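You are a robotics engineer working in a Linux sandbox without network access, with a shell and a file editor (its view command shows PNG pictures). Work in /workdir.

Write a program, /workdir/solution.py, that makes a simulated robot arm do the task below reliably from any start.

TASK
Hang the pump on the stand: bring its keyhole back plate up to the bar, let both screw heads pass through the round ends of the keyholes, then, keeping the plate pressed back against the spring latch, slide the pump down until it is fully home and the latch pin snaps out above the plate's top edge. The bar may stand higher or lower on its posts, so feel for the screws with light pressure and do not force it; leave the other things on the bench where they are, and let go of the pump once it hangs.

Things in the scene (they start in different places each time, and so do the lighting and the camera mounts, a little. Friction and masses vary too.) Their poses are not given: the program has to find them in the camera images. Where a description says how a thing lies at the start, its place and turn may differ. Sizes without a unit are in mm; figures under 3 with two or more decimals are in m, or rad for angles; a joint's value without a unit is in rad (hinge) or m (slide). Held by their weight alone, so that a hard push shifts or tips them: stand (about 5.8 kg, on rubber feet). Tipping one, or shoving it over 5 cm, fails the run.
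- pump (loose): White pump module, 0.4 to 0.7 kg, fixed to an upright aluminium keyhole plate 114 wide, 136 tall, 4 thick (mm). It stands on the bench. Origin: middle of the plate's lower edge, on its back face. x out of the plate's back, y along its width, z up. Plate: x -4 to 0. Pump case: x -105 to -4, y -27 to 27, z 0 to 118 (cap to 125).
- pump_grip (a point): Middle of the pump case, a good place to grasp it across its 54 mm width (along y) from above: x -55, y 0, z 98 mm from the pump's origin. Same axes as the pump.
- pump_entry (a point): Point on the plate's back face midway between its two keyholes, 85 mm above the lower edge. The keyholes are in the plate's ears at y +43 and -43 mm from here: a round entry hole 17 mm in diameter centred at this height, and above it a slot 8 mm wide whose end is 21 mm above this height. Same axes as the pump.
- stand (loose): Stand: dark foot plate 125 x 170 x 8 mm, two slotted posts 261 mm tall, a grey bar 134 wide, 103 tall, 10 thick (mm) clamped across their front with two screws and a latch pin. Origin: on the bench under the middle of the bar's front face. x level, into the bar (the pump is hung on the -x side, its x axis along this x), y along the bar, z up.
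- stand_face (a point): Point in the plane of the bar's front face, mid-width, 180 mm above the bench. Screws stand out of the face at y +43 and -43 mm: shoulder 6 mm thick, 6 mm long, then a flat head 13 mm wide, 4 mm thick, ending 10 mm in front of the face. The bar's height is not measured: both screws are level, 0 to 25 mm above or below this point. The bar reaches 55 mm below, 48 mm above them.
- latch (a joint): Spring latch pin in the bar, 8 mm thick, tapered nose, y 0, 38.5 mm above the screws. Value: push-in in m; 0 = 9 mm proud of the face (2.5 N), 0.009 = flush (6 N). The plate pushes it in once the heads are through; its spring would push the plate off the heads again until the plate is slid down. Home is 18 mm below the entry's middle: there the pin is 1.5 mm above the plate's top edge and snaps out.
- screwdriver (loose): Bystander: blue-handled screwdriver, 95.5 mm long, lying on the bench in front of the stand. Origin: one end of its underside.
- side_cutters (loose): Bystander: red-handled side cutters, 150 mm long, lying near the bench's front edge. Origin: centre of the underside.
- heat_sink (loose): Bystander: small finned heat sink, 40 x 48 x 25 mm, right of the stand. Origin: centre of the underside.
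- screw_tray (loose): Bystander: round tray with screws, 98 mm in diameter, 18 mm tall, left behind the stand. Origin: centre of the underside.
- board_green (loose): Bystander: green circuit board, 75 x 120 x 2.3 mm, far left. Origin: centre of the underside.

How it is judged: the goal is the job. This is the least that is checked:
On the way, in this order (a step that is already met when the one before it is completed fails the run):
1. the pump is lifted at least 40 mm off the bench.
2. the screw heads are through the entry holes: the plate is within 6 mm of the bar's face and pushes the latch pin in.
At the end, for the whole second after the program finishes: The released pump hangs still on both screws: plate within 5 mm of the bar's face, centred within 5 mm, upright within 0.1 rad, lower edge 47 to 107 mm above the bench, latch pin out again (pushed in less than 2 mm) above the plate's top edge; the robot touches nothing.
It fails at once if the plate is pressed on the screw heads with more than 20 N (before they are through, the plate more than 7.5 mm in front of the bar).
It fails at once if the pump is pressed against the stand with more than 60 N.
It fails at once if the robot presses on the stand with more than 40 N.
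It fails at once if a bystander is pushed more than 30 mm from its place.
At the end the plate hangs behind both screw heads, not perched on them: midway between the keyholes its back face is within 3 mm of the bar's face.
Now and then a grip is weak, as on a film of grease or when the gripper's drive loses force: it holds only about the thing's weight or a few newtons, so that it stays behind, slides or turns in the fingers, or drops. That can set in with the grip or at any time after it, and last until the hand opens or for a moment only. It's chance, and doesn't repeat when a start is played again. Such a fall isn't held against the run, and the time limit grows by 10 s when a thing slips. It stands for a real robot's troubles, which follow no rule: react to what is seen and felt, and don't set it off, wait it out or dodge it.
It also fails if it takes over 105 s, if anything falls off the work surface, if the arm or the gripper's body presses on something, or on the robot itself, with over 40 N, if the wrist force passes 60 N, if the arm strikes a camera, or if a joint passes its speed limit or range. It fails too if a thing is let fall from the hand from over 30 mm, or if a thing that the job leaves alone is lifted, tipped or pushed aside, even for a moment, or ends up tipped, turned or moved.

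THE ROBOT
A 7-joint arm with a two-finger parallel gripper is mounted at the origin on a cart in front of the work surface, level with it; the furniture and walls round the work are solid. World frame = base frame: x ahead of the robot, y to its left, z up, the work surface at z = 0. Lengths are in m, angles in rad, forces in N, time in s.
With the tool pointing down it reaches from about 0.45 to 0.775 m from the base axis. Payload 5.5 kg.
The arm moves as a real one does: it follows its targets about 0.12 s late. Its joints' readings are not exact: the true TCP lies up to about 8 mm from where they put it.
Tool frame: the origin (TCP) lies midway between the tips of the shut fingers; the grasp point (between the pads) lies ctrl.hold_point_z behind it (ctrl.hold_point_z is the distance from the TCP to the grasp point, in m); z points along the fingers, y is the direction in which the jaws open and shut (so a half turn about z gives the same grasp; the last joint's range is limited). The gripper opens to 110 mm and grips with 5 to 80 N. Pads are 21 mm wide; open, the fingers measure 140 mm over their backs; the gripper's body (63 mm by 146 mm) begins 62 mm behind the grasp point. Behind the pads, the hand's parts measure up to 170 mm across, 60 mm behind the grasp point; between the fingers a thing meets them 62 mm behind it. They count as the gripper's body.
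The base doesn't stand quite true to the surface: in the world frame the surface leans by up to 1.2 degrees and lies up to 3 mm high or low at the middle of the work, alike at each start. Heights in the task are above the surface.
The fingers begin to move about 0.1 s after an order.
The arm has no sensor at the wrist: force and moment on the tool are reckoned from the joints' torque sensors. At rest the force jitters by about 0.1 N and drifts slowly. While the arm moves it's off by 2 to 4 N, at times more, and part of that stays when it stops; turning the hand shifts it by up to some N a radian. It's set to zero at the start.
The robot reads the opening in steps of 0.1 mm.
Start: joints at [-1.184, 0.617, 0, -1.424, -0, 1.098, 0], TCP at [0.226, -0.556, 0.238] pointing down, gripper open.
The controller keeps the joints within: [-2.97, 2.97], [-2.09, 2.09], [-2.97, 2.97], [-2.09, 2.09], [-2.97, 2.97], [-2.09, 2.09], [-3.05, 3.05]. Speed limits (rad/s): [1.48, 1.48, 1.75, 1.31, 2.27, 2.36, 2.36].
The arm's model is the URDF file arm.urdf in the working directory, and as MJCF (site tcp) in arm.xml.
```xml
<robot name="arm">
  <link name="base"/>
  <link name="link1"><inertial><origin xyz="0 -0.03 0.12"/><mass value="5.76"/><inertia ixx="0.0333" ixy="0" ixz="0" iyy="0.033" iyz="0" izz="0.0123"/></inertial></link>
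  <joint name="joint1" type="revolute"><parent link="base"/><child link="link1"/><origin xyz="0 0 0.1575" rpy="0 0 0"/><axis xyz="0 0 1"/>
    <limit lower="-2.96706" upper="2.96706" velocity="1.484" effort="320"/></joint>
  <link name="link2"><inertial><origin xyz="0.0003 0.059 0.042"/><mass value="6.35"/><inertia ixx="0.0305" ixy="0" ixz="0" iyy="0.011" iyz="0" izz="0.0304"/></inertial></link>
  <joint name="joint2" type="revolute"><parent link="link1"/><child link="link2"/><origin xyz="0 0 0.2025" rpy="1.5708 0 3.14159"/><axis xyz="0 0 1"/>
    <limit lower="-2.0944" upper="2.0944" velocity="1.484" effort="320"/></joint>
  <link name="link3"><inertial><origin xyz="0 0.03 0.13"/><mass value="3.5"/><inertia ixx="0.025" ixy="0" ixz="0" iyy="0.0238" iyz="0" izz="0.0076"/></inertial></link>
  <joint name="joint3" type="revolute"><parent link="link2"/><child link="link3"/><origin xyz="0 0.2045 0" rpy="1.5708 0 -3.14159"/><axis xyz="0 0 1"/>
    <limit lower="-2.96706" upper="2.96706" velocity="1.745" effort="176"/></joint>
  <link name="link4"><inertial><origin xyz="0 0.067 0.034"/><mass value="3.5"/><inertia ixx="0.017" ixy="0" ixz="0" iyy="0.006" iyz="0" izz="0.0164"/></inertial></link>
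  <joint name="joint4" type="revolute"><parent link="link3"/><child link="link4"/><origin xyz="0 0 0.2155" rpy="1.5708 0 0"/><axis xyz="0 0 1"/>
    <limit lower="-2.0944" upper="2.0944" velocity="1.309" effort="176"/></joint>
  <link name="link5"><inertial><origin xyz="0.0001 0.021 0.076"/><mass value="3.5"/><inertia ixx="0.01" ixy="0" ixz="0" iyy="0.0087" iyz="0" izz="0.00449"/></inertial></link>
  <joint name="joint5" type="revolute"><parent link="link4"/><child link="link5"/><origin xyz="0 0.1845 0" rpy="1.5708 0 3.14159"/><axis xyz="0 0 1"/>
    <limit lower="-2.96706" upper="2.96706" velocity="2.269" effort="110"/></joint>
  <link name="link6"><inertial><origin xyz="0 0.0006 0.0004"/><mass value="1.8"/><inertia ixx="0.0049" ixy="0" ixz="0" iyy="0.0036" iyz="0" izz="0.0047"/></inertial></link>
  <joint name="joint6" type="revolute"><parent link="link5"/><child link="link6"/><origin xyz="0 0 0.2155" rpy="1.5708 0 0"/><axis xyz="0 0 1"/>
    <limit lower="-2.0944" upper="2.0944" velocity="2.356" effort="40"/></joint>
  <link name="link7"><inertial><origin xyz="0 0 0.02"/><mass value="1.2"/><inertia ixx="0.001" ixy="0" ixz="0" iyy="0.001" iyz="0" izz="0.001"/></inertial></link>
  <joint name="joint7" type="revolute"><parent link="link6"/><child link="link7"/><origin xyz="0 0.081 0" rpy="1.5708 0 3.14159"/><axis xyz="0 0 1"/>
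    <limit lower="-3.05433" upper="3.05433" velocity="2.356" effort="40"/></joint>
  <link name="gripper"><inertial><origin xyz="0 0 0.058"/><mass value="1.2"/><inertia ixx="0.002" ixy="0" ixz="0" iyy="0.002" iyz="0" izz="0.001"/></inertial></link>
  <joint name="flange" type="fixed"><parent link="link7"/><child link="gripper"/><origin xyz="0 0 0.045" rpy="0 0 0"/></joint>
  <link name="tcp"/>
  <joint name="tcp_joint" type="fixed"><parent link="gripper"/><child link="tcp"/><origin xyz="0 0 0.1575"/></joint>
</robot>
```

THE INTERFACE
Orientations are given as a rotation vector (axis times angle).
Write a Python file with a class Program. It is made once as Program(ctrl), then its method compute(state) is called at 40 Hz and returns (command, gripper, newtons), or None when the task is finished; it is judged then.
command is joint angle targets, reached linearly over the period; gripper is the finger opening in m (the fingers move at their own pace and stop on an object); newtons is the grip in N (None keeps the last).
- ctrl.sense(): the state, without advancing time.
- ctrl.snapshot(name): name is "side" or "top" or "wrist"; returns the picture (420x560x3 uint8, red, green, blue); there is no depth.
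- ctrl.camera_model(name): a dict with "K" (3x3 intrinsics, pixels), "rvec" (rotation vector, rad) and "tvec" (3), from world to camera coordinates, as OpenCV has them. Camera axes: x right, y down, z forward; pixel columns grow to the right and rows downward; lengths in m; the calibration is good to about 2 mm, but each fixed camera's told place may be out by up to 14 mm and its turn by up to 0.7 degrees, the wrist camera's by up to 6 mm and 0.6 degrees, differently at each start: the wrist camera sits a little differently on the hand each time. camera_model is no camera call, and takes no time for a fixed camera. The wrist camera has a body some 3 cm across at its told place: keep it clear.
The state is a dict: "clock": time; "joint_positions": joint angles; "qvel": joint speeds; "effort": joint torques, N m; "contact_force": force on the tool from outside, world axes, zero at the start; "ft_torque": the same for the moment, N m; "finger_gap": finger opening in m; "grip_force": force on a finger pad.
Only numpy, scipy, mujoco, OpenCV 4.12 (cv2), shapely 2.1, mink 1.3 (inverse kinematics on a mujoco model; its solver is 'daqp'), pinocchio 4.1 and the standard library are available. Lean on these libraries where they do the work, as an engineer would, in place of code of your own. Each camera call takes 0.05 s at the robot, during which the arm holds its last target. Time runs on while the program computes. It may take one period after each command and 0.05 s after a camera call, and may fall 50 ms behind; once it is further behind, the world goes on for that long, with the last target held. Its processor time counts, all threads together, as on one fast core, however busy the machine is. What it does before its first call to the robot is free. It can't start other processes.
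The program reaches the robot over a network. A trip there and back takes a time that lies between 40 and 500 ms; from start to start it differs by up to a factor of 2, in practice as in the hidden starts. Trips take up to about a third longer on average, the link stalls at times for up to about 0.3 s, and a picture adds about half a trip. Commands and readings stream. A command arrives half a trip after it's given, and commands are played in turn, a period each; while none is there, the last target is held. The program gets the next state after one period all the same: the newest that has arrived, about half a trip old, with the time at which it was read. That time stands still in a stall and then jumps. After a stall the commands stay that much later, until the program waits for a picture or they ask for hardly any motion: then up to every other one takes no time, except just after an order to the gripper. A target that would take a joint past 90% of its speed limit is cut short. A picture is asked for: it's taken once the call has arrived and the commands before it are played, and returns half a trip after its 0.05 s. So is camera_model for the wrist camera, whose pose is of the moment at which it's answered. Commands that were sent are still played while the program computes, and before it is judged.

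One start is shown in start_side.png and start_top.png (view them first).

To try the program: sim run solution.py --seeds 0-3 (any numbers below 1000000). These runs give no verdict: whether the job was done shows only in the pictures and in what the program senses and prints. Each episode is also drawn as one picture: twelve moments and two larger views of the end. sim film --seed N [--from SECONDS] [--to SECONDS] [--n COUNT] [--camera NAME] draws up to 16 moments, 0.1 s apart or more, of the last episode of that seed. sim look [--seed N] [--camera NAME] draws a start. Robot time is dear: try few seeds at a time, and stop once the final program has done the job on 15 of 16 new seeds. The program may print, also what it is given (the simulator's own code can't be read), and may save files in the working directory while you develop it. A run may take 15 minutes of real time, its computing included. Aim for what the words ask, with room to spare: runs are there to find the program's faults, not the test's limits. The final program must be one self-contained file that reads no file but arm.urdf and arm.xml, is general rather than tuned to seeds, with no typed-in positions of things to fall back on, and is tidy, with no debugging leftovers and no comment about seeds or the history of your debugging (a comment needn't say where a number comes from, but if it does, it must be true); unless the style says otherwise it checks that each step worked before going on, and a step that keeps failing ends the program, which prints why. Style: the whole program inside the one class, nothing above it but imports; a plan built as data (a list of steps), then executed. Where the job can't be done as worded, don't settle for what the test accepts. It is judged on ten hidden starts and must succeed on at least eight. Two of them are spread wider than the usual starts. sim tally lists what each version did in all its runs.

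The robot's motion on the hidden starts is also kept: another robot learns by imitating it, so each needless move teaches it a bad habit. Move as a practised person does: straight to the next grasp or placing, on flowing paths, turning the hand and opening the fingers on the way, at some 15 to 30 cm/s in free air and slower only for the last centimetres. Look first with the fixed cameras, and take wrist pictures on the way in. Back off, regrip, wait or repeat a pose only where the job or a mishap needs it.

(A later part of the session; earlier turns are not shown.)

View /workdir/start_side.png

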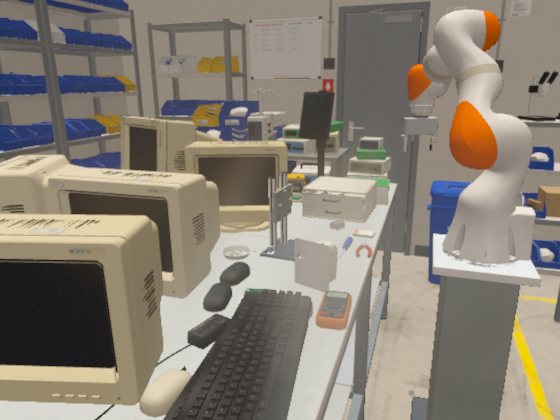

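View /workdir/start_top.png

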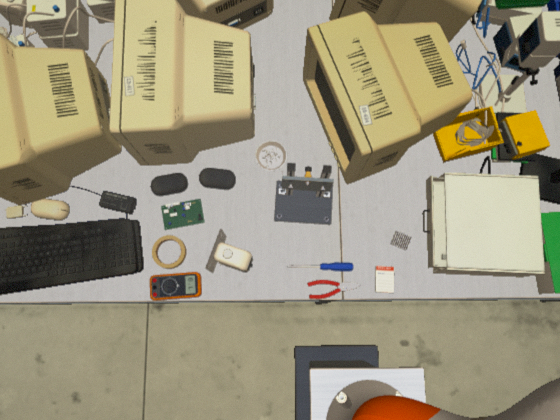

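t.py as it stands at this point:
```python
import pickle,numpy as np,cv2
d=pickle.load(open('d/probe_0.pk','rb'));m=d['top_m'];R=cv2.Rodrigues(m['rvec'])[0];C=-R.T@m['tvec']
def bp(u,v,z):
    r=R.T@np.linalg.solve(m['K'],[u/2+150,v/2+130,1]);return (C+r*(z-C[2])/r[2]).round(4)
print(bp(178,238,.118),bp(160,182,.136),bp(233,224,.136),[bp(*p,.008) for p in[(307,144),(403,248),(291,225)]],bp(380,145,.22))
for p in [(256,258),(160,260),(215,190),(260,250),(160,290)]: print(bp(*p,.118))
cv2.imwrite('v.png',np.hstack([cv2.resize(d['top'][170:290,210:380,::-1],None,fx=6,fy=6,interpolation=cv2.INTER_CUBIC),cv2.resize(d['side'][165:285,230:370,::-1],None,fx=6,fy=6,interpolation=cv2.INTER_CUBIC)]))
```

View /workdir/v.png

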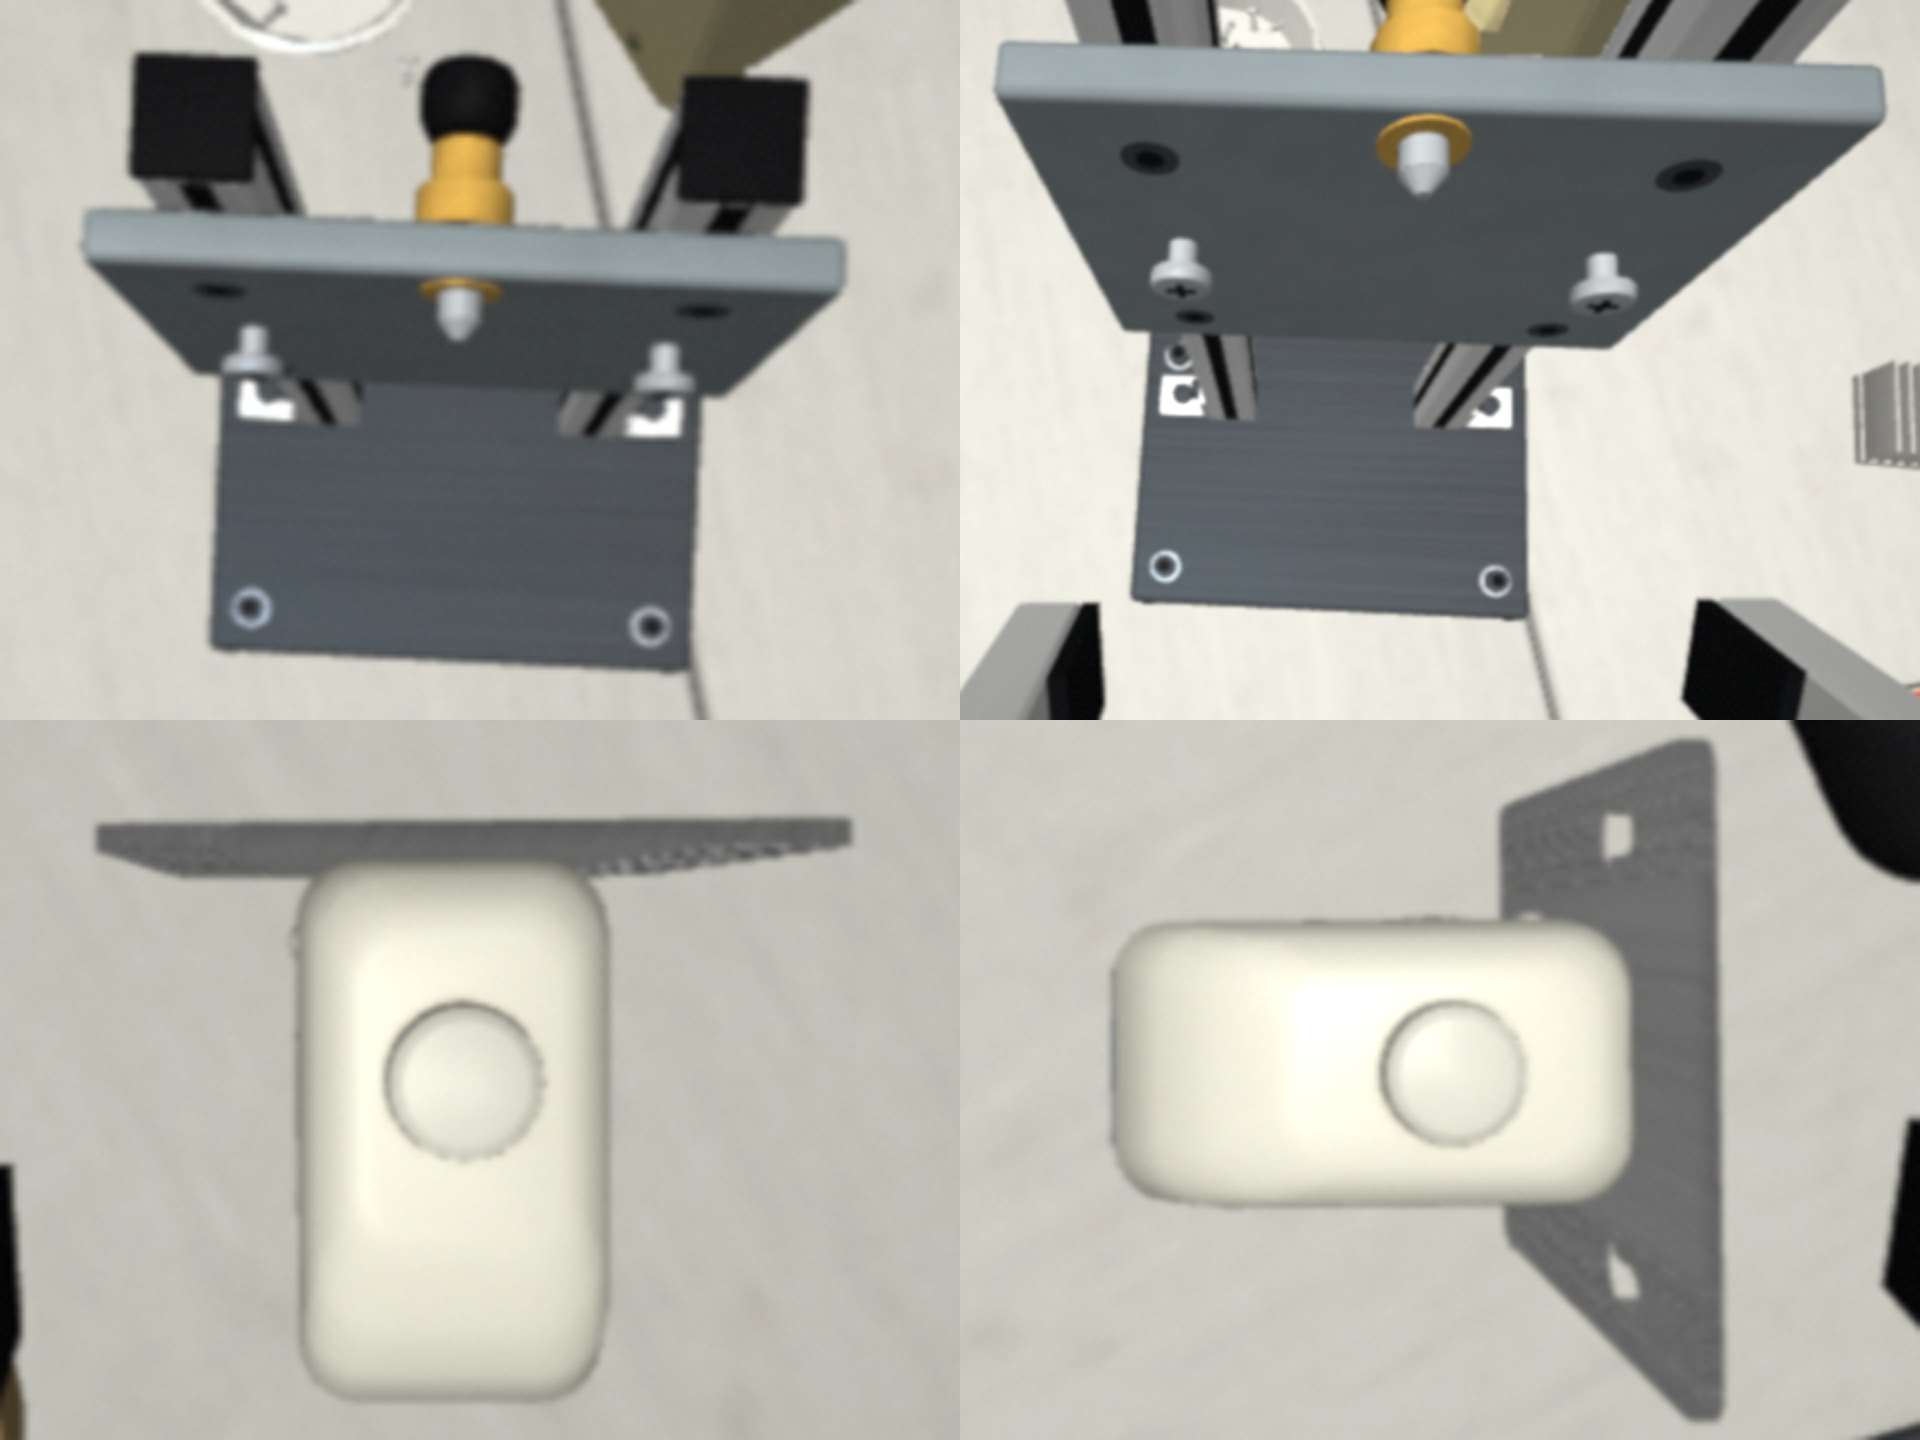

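```bash
cd /workdir; (for s in $(seq 24 119); do f=$(sim look --seed $s --camera top | awk '{print $2}'); mv $f looks/top_$s.png; done >/dev/null 2>&1 &) 
cat > vis.py <<'E'
import numpy as np, cv2, mujoco, itertools
from scipy.spatial.transform import Rotation as Ro
M=mujoco.MjModel.from_xml_path('arm.xml');D=mujoco.MjData(M)
def fk(q):
    D.qpos[:]=q;mujoco.mj_kinematics(M,D);T=np.eye(4);T[:3,:3]=D.site_xmat[0].reshape(3,3);T[:3,3]=D.site_xpos[0];return T
def se3(p,r):
    T=np.eye(4);T[:3,:3]=Ro.from_rotvec(r).as_matrix();T[:3,3]=p;return T
def ap(T,P): return P@T[:3,:3].T+T[:3,3]
def proj(K,X): return X[...,:2]/X[...,2:]*K[0,0]+K[:2,2]
def box(x,y,z): return np.array(list(itertools.product(x,y,z)),float)
a=np.linspace(0,np.pi/2,5)
BALL=np.array([(np.cos(e)*np.cos(t),np.cos(e)*np.sin(t),np.sin(e)) for e in a for t in a])
def rbox(x,y,z,r):
    c=np.array([np.mean(x),np.mean(y),np.mean(z)]);h=np.array([x[1],y[1],z[1]])-c
    return np.vstack([c+s*(h-r+BALL*r) for s in box(*[(-1,1)]*3)])
def cyl(c,axis,span,r,n=16):
    t=np.arange(n)*2*np.pi/n;return np.vstack([np.insert(np.c_[c[0]+r*np.cos(t),c[1]+r*np.sin(t)],axis,s,axis=1) for s in span])
S0=dict(h=180.,br=1.,bw=67.,btop=48.,bbot=55.,bth=10.,fx=-80.,fl=125.,fw=85.,fz=8.,py=43.,pw=10.,px=20.,pz=261.,hr=6.5,hx=10.,cx=0.,
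  pr=4.,plw=57.,plt=4.,cr=10.,cf=35.,cw=27.,cl=105.,cz=118.,capx=-37.,capr=13.,capz=125.)
def stand(s):
    h=s['h']
    P=[('bar',rbox((0,s['bth']),(-s['bw'],s['bw']),(h-s['bbot'],h+s['btop']),s['br']),0),
       ('foot',box((s['fx'],s['fx']+s['fl']),(-s['fw'],s['fw']),(s['fz']-8,s['fz'])),-1),
       ('crease',box([s['cx']],(-64,64),[h+s['btop']-s['cx']]),0),
       ('pin',np.vstack([cyl((0,h+38.5),0,(-5,0),4),cyl((0,h+38.5),0,(-9,),1.5)]),1)]
    for y in(-1,1):
        P+=[('post',box((s['px']-s['pw'],s['px']+s['pw']),(y*s['py']-s['pw'],y*s['py']+s['pw']),(s['pz']-2,s['pz'])),-1),
            ('head',cyl((43*y,h),0,(-s['hx'],-6),s['hr']),1),('sh',cyl((43*y,h),0,(-6,0),3),1)]
    return [(n,p/1000,k) for n,p,k in P]
def pump(s):
    t=s['plt'];r=s['cr'];f=s['cf']
    case=np.vstack([rbox((-s['cl'],-4),(-s['cw'],s['cw']),(0,s['cz']-f+r),r),rbox((-s['cl']+f-r,-4),(-s['cw'],s['cw']),(0,s['cz']),r)]+
      [np.array([-s['cl']+f-(f-r)*np.cos(t_),y*(s['cw']-r),s['cz']-f+(f-r)*np.sin(t_)])+BALL*r*[-1,y,1] for t_ in a[1:-1] for y in(-1,1)])
    P=[('plate',rbox((-t,0),(-s['plw'],s['plw']),(0,136),np.array([0,s['pr'],s['pr']])),-1),('case',case,0),('cap',cyl((s['capx'],0),2,(s['cz'],s['capz']),s['capr'],24),0)]
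    return [(n,p/1000,k) for n,p,k in P]
def hidden(eye,P,lo,hi):
    d=P-eye;d[abs(d)<1e-9]=1e-9
    t0=(lo-eye)/d;t1=(hi-eye)/d
    near=np.minimum(t0,t1).max(1);far=np.maximum(t0,t1).min(1)
    return (near<far)&(near<1-.002/np.linalg.norm(d,axis=1))&(far>0)
def outline(parts,T,K,step=3):
    "T object->camera; returns per-sample (part,i,j,t), normals"
    eye=-T[:3,:3].T@T[:3,3];out=[]
    for k,(n,V,pol) in enumerate(parts):
        X=ap(T,V)
        if X[:,2].min()<.02: continue
        u=proj(K,X);i=cv2.convexHull(u.astype('f4'),returnPoints=False)[:,0];j=np.roll(i,-1)
        e=u[j]-u[i];L=np.linalg.norm(e,axis=1)+1e-9;c=np.r_[0,np.cumsum(L)]
        s=np.arange(step/2,c[-1],step);m=np.searchsorted(c,s)-1;t=(s-c[m])/L[m]
        i,j=i[m],j[m];t=t*X[i,2]/(t*X[i,2]+(1-t)*X[j,2])
        P=V[i]+(V[j]-V[i])*t[:,None];N=(e/L[:,None])[m][:,::-1]*[1,-1];uu=proj(K,ap(T,P))
        ok=(uu[:,0]>4)&(uu[:,0]<555)&(uu[:,1]>4)&(uu[:,1]<415)
        for k2,(n2,V2,_) in enumerate(parts):
            if k2!=k and n2!='crease' and n!='crease': ok&=~hidden(eye,P,V2.min(0)-.0005,V2.max(0)+.0005)
        out.append(np.c_[np.full(len(i),k),i,j,t,N,uu,np.full(len(i),pol)][ok])
    return np.vstack(out)
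def find(g,u,N,pol,R):
    s=np.arange(-R-1,R+1.01,.5);pts=(u[:,None]+N[:,None]*s[:,None]).astype('f4')
    p=cv2.remap(g,pts[...,0],pts[...,1],cv2.INTER_CUBIC,borderMode=cv2.BORDER_REPLICATE)
    d=(p[:,:-2]-p[:,2:]);s=s[1:-1];d=np.where(pol[:,None]==0,abs(d),d*pol[:,None])
    pk=(d[:,1:-1]>=d[:,2:])&(d[:,1:-1]>d[:,:-2])
    sc=np.where(pk,np.minimum(d[:,1:-1],15)*np.exp(-.5*(s[1:-1]/R)**2),0);k=sc.argmax(1)+1;r=np.arange(len(k))
    a,b,c=d[r,k-1],d[r,k],d[r,k+1]
    return s[k]+.25*(a-c)/np.minimum(a-2*b+c,-1e-6),np.where(sc.max(1)>0,b,0)
def gray(im): return cv2.GaussianBlur(im.astype('f4').mean(2),(0,0),.6)
KW=np.array([[336.38878454,0,277.15483258],[0,336.38878454,207.33626388],[0,0,1]])
HE=se3([-.070277,.0216,-.136618],[0,0,0]);c,s_=np.cos(.27823),np.sin(.27823);HE[:3,:3]=[[0,c,s_],[-1,0,0],[0,-s_,c]]
E
cat > t.py <<'E'
from vis import *;import pickle
o=pickle.load(open('d/ex0.pk','rb'))
def bp(k,u,v,z):
    T=fk(o[k][1])@HE;r=T[:3,:3]@np.linalg.solve(KW,[u,v,1]);return (T[:3,3]+r*(z-T[2,3])/r[2]).round(4)
def tri(obs):
    A=0;b=0
    for k,u,v in obs:
        T=fk(o[k][1])@HE;r=T[:3,:3]@np.linalg.solve(KW,[u,v,1]);r/=np.linalg.norm(r);Q=np.eye(3)-np.outer(r,r);A=A+Q;b=b+Q@T[:3,3]
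    return np.linalg.solve(A,b).round(4)
print(tri([(0,191,110),(3,165,50),(4,224,135)]),tri([(0,381,117),(3,535,60),(4,409,140)]))
print(tri([(0,223,207),(3,222,260),(4,236,275)]),tri([(0,342,212),(3,386,267),(4,362,280)]))
print(tri([(6,229,177),(7,225,160),(8,239,233)]),tri([(6,418,175),(7,429,159),(8,418,229)]))
print(tri([(0,203,59),(4,240,86)]),tri([(0,234,60),(4,269,87)]),tri([(0,372,65),(4,398,91)]))
E
python t.py
```

```text
[0.5903 0.1901 0.2443] [0.5593 0.0628 0.246 ]
[0.5238 0.2191 0.0121] [0.4844 0.0591 0.0112]
[0.5683 0.4032 0.1383] [0.516  0.3118 0.1431]
[0.6159 0.1728 0.2604] [0.6115 0.1533 0.2599] [0.5909 0.066  0.2591]
```

```bash
cd /workdir; cat > ba.py <<'E'
from vis import *;import pickle
from scipy.optimize import least_squares
o=pickle.load(open('d/ex0.pk','rb'));G=[gray(a[0]) for a in o];F=[fk(a[1]) for a in o]
S=dict(S0,h=194,fx=-72,py=45,cx=.3)
free='h br bw btop bbot bth fx fw fz py pw px pz hr hx cx pr plw plt cr cf cw cl cz capx capr'.split()
Ts0=se3([.575,.1265,.003],[0,0,-.238]);Tp0=se3([.544,.3575,.004],[0,0,-.52])
use=[(k,0) for k in (0,1,2,3,4)]+[(k,1) for k in (5,6,7,8,9)]
nf=len(free)
def unpack(x):
    s=dict(S);s.update({k:S[k]+v for k,v in zip(free,x)});y=x[nf:].reshape(-1,6)/1000
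    d=lambda v:se3(v[:3],v[3:])
    return (stand(s),pump(s)),[np.linalg.inv(F[k]@HE@d(y[2])@d(y[3+k]))@(Ts0@d(y[0]),Tp0@d(y[1]))[b] for k,b in use],s
x=np.zeros(nf+6*13);sig=np.r_[[.01 if k in('plw','bw') else 5 for k in free],[30]*12,[4]*3,[8]*3,np.tile([.3]*3+[.7]*3,10)]
for R in (10,8,5,3,2,2,2):
    parts,Ts,s=unpack(x);obs=[]
    for (k,b),T in zip(use,Ts):
        O=outline(parts[b],T,KW);O=O[O[:,7]<(350)];dd,st=find(G[k],O[:,6:8],O[:,4:6],O[:,8],R);ok=st>3
        off=np.cumsum([0]+[len(p[1]) for p in parts[b]])[O[:,0].astype(int)]
        obs.append(((off+O[:,1]).astype(int)[ok],(off+O[:,2]).astype(int)[ok],O[ok,3:4],O[ok,4:6],(O[:,6:8]+O[:,4:6]*dd[:,None])[ok],O[ok,0]))
    def res(x,split=False):
        parts,Ts,s=unpack(x);V=[np.vstack([p[1] for p in P]) for P in parts];r=[]
        for (k,b),T,(i,j,t,N,u,_) in zip(use,Ts,obs):
            r.append(((u-proj(KW,ap(T,V[b][i]*(1-t)+V[b][j]*t)))*N).sum(1))
        if split: return r
        r=np.concatenate(r)/(R*.15);return np.r_[np.sign(r)*np.sqrt(np.log1p(r*r))*.5,x/sig]
    x=least_squares(res,x,max_nfev=10).x
parts,Ts,s=unpack(x);print({k:round(float(v),2) for k,v in s.items()});print(x[nf:].reshape(-1,6).round(1))
ims=[]
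for (k,b),T,r,ob in zip(use,Ts,res(x,True),obs):
    print(k,[(parts[b][int(p)][0],round(float(np.median(r[ob[5]==p])),2),round(float(np.median(abs(r[ob[5]==p]))),2)) for p in np.unique(ob[5])])
    O=outline(parts[b],T,KW);im=cv2.resize(cv2.convertScaleAbs(o[k][0][:,:,::-1],alpha=1.3),None,fx=2,fy=2)
    for u in O[:,6:8]: cv2.circle(im,tuple(((u*2+.5)*16).astype(int)),14,(0,0,255),-1,cv2.LINE_AA,4)
    ims.append(im[:720,200:1100])
cv2.imwrite('v.png',np.vstack([np.hstack([ims[0],ims[3]]),np.hstack([ims[8],ims[9]])]))
E
time python ba.py
```

View /workdir/v.png

```text
{'h': 197.47, 'br': 1.18, 'bw': 67.0, 'btop': 47.55, 'bbot': 54.94, 'bth': 9.74, 'fx': -71.47, 'fl': 125.0, 'fw': 85.06, 'fz': 4.98, 'py': 45.02, 'pw': 10.06, 'px': 20.43, 'pz': 260.51, 'hr': 5.61, 'hx': 5.85, 'cx': 0.01, 'pr': 5.91, 'plw': 57.0, 'plt': 3.91, 'cr': 12.12, 'cf': 26.23, 'cw': 27.39, 'cl': 102.74, 'cz': 113.35, 'capx': -40.42, 'capr': 12.52, 'capz': 125.0}
[[  2.5  -3.2  -1.5 -21.3   5.1 -11.5]
 [  4.2  -4.7  -6.3 -26.6  -4.3  -6.2]
 [ -2.3  -2.9  -2.4   1.4   2.9   2.8]
 [  0.3  -0.2  -0.2   1.2   0.4  -0.3]
 [ -0.1   0.2  -0.    0.6  -0.    0.3]
 [  0.7  -0.3   1.1  -0.2   0.2  -0. ]
 [ -0.3   0.   -0.   -0.3  -0.    0.1]
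 [ -0.5  -0.4  -0.8  -0.4  -0.9  -0.1]
 [ -0.    0.1   0.1  -0.1  -0.1  -0.2]
 [ -0.1   0.1   0.   -0.2  -0.1  -0.3]
 [ -0.1  -0.   -0.1   0.1  -0.1   0.2]
 [ -0.    0.2   0.1  -0.5  -0.   -0.1]
 [  0.2   0.3  -0.1  -0.2   0.6   0.5]]
0 [('bar', -0.01, 0.36), ('foot', 0.04, 0.07), ('crease', 0.01, 0.05), ('pin', -0.77, 0.77), ('post', -0.1, 0.26), ('head', 1.09, 1.67), ('sh', -0.32, 0.32), ('post', -0.09, 0.28), ('head', -0.44, 1.8), ('sh', -1.07, 1.07)]
1 [('bar', -0.01, 0.11), ('foot', 0.03, 0.07), ('pin', -0.43, 0.43), ('head', 0.45, 0.63), ('sh', 0.01, 0.63), ('head', 0.05, 0.52), ('sh', -0.17, 0.54)]
2 [('bar', -0.05, 0.25), ('foot', -0.02, 0.06), ('crease', -0.0, 0.21), ('pin', -0.15, 0.41), ('head', -0.13, 0.22), ('sh', -1.92, 1.92), ('post', 0.06, 0.2), ('head', -0.11, 0.13), ('sh', -0.93, 1.1)]
3 [('bar', 0.08, 0.23), ('foot', 0.0, 0.07), ('crease', 0.0, 0.11), ('pin', -0.63, 0.63), ('post', 0.04, 0.07), ('head', -0.37, 0.51), ('sh', -0.21, 0.52), ('head', 0.13, 0.54), ('sh', -0.18, 0.47)]
4 [('bar', -0.15, 0.31), ('foot', -0.3, 0.34), ('crease', 0.02, 0.1), ('pin', -0.62, 0.62), ('post', -0.3, 0.36), ('head', -0.07, 0.34), ('sh', -0.36, 0.36), ('post', -0.07, 0.28), ('head', -0.28, 0.42), ('sh', -0.12, 0.16)]
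5 [('plate', -0.0, 0.08), ('case', -0.03, 0.17), ('cap', 0.37, 0.37)]
6 [('plate', -0.02, 0.08), ('case', 0.03, 0.12), ('cap', -0.03, 0.3)]
7 [('plate', 0.02, 0.06), ('case', -0.03, 0.11), ('cap', -0.78, 0.8)]
8 [('plate', -0.02, 0.13), ('case', -0.05, 0.19), ('cap', 0.09, 0.24)]
9 [('plate', 0.05, 0.11), ('case', -0.05, 0.12), ('cap', -0.18, 0.51)]

real	0m51.766s
user	2m1.085s
sys	0m1.114s
```

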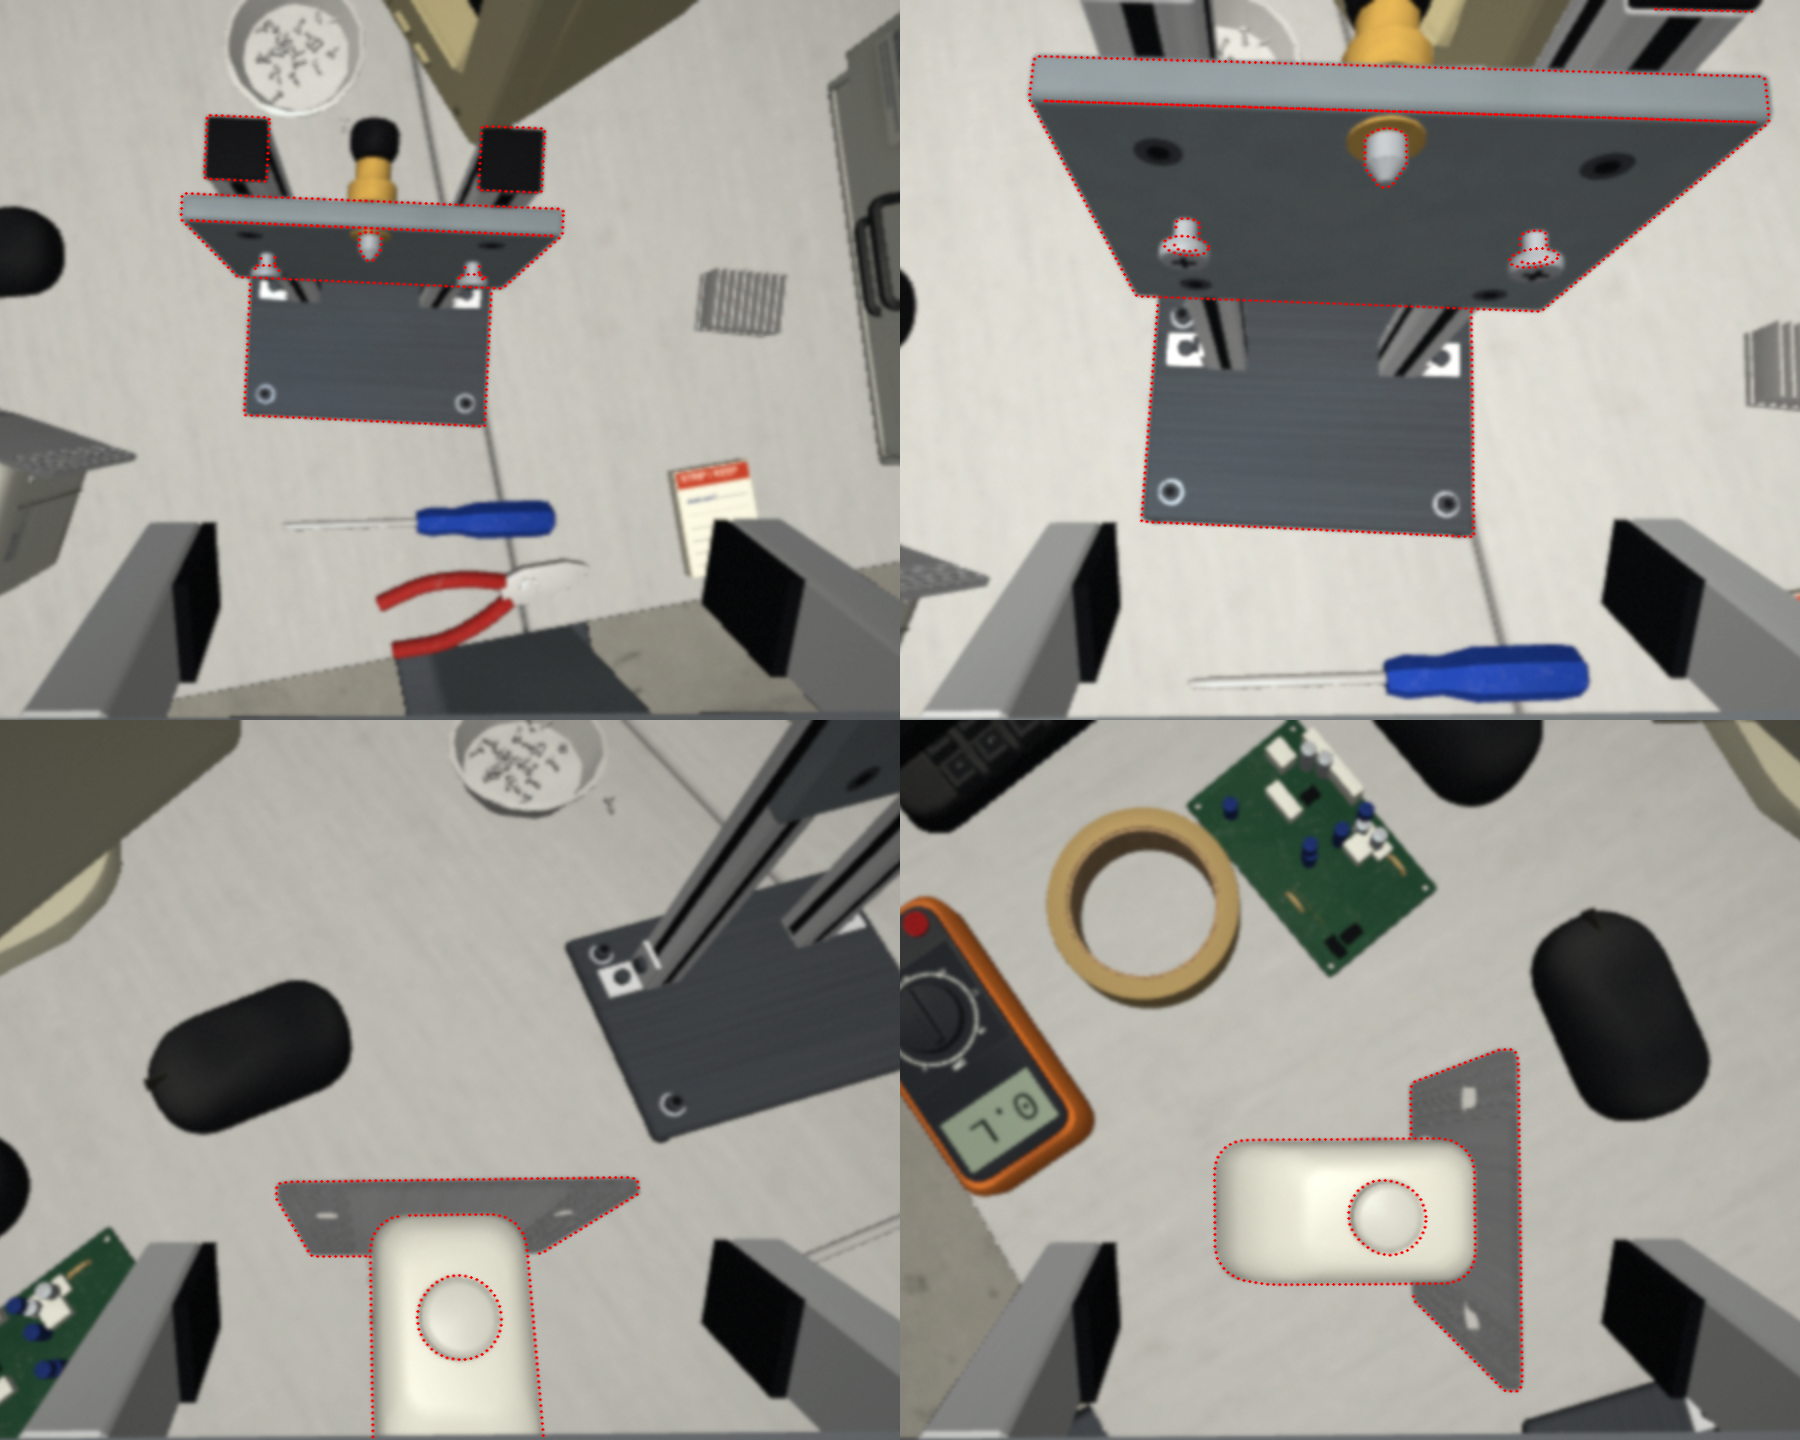

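```bash
cd /workdir; export OMP_NUM_THREADS=1 OPENBLAS_NUM_THREADS=1; python - <<'E'
s=open('vis.py').read()
s=s.replace("def proj(K,X): return X[...,:2]/X[...,2:]*K[0,0]+K[:2,2]","""L=dict(k1=0,df=0,du=0,dv=0)
def proj(K,X):
    n=X[...,:2]/X[...,2:];return n*(1+L['k1']*.01*np.minimum((n*n).sum(-1,keepdims=True),1.2))*(K[0,0]+L['df'])+K[:2,2]+[L['du'],L['dv']]""")
s=s.replace("cyl((43*y,h),0,(-s['hx'],-6),s['hr'])","np.vstack([cyl((43*y,h),0,(-8.5,-6),s['hr']),cyl((43*y,h),0,(-s['hx'],),s['hr2'])])")
s+='''
def pads(s):
    return [('pad',box((-s['qx'],s['qx']),sorted((y*(55.2+s['q0']),y*(55.2+s['q1']))),(s['qa'],s['qb']))/1000,-1) for y in(-1,1)]
'''
open('vis.py','w').write(s)
s=open('ba.py').read()
s=s.replace("h=194,fx=-72,py=45,cx=.3","h=197,fx=-72,py=45,cx=.1,hr2=5,k1=0,df=0,du=0,dv=0,pr=6,cr=12,capx=-40,qx=10.5,q0=0,q1=4,qa=-25,qb=0")
s=s.replace("hr hx cx","hr2 k1 df du dv q1 qa qb cx").replace("y=x[nf:]","L.update({k:s[k] for k in L});y=x[nf:]")
s=s.replace("se3([.575,.1265,.003],[0,0,-.238])","se3([.5767,.1227,.002],[-.02,.007,-.25])").replace("se3([.544,.3575,.004],[0,0,-.52])","se3([.545,.351,-.002],[-.025,.003,-.526])")
s=s.replace("(5,6,7,8,9)]","(5,6,7,8,9)]+[(3,2),(9,2)]").replace("(stand(s),pump(s))","(stand(s),pump(s),pads(s))").replace("d(y[3+k]))@(Ts0@d(y[0]),Tp0@d(y[1]))[b]","d(y[3+k]*(b<2)))@(Ts0@d(y[0]),Tp0@d(y[1]),F[k])[b]")
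s=s.replace("x=np.zeros(nf+6*13);","x=np.zeros(nf+6*13);x[nf+12:nf+18]=[-2.3,-2.9,-2.4,1.4,2.9,2.8];").replace("(10,8,5,3,2,2,2)","(5,3,2,1.5,1.5)")
open('ba.py','w').write(s)
E
time python ba.py
```

View /workdir/v.png

```text
{'h': 197.77, 'br': 1.19, 'bw': 67.0, 'btop': 47.67, 'bbot': 54.18, 'bth': 9.82, 'fx': -71.31, 'fl': 125.0, 'fw': 84.94, 'fz': 7.41, 'py': 45.26, 'pw': 9.9, 'px': 20.37, 'pz': 260.79, 'hr': 6.5, 'hx': 10.0, 'cx': 0.01, 'pr': 5.68, 'plw': 57.0, 'plt': 3.99, 'cr': 12.13, 'cf': 25.99, 'cw': 27.43, 'cl': 102.83, 'cz': 113.5, 'capx': -40.48, 'capr': 12.54, 'capz': 125.0, 'hr2': 5.43, 'k1': 0.02, 'df': -1.88, 'du': 0.53, 'dv': -0.17, 'qx': 10.5, 'q0': 0.0, 'q1': 2.77, 'qa': -28.22, 'qb': -1.64}
[[-0.5  0.4 -1.1 -1.9  1.9 -1.2]
 [-0.2  0.7 -0.1 -2.9 -0.9 -2.3]
 [-3.4 -2.9 -1.6  1.3  6.2  5.1]
 [ 0.3 -0.   0.1  1.4  0.  -0.5]
 [ 0.   0.3 -0.   0.5 -0.3  0.4]
 [ 0.6 -0.2  0.2 -1.6  0.3  0.6]
 [-0.3  0.2  0.   0.3  0.1  0. ]
 [-0.6 -0.4 -0.2 -0.3 -0.7 -0.7]
 [-0.   0.1  0.2 -0.1 -0.  -0.3]
 [ 0.1  0.1 -0.  -0.4  0.  -0.3]
 [ 0.1  0.1 -0.1  0.   0.   0.4]
 [ 0.2  0.2  0.1 -0.5  0.2 -0.5]
 [ 0.5 -0.3 -0.1  0.5  0.9  0.5]]
0 [('bar', 0.06, 0.3), ('foot', 0.06, 0.08), ('crease', 0.0, 0.05), ('pin', -0.82, 0.82), ('post', 0.03, 0.16), ('head', -0.88, 0.88), ('sh', -0.15, 0.15), ('post', 0.06, 0.18), ('head', -0.81, 0.81), ('sh', -1.16, 1.16)]
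1 [('bar', -0.0, 0.11), ('foot', 0.01, 0.07), ('pin', -0.49, 0.49), ('head', -0.22, 0.9), ('sh', 0.4, 0.4), ('head', -0.6, 0.69), ('sh', 0.26, 0.62)]
2 [('bar', 0.0, 0.19), ('foot', 0.03, 0.08), ('crease', -0.0, 0.12), ('pin', -0.06, 0.42), ('head', -1.22, 1.22), ('sh', -0.73, 0.73), ('post', 0.0, 0.11), ('head', 0.03, 0.13), ('sh', 1.36, 1.36)]
3 [('bar', 0.05, 0.21), ('foot', -0.0, 0.08), ('crease', 0.01, 0.1), ('pin', -0.56, 0.56), ('post', 0.04, 0.06), ('head', -0.34, 0.78), ('sh', 0.19, 0.39), ('head', -0.31, 0.84), ('sh', 0.18, 0.54)]
4 [('bar', -0.09, 0.28), ('foot', -0.03, 0.08), ('crease', 0.01, 0.07), ('pin', -0.62, 0.62), ('post', -0.16, 0.2), ('head', -0.52, 0.54), ('sh', -0.29, 0.29), ('post', 0.14, 0.25), ('head', -0.57, 0.57), ('sh', 0.05, 0.32)]
5 [('plate', 0.01, 0.08), ('case', -0.01, 0.14), ('cap', 0.41, 0.41)]
6 [('plate', -0.01, 0.06), ('case', 0.03, 0.12), ('cap', -0.04, 0.32)]
7 [('plate', 0.02, 0.06), ('case', -0.02, 0.11), ('cap', -0.5, 0.65)]
8 [('plate', -0.0, 0.11), ('case', -0.07, 0.19), ('cap', 0.11, 0.25)]
9 [('plate', 0.05, 0.09), ('case', -0.05, 0.13), ('cap', -0.17, 0.42)]
3 [('pad', 0.01, 0.06), ('pad', -0.03, 0.07)]
9 [('pad', 0.03, 0.07), ('pad', -0.01, 0.07)]

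real	0m24.711s
user	0m22.843s
sys	0m1.896s
```

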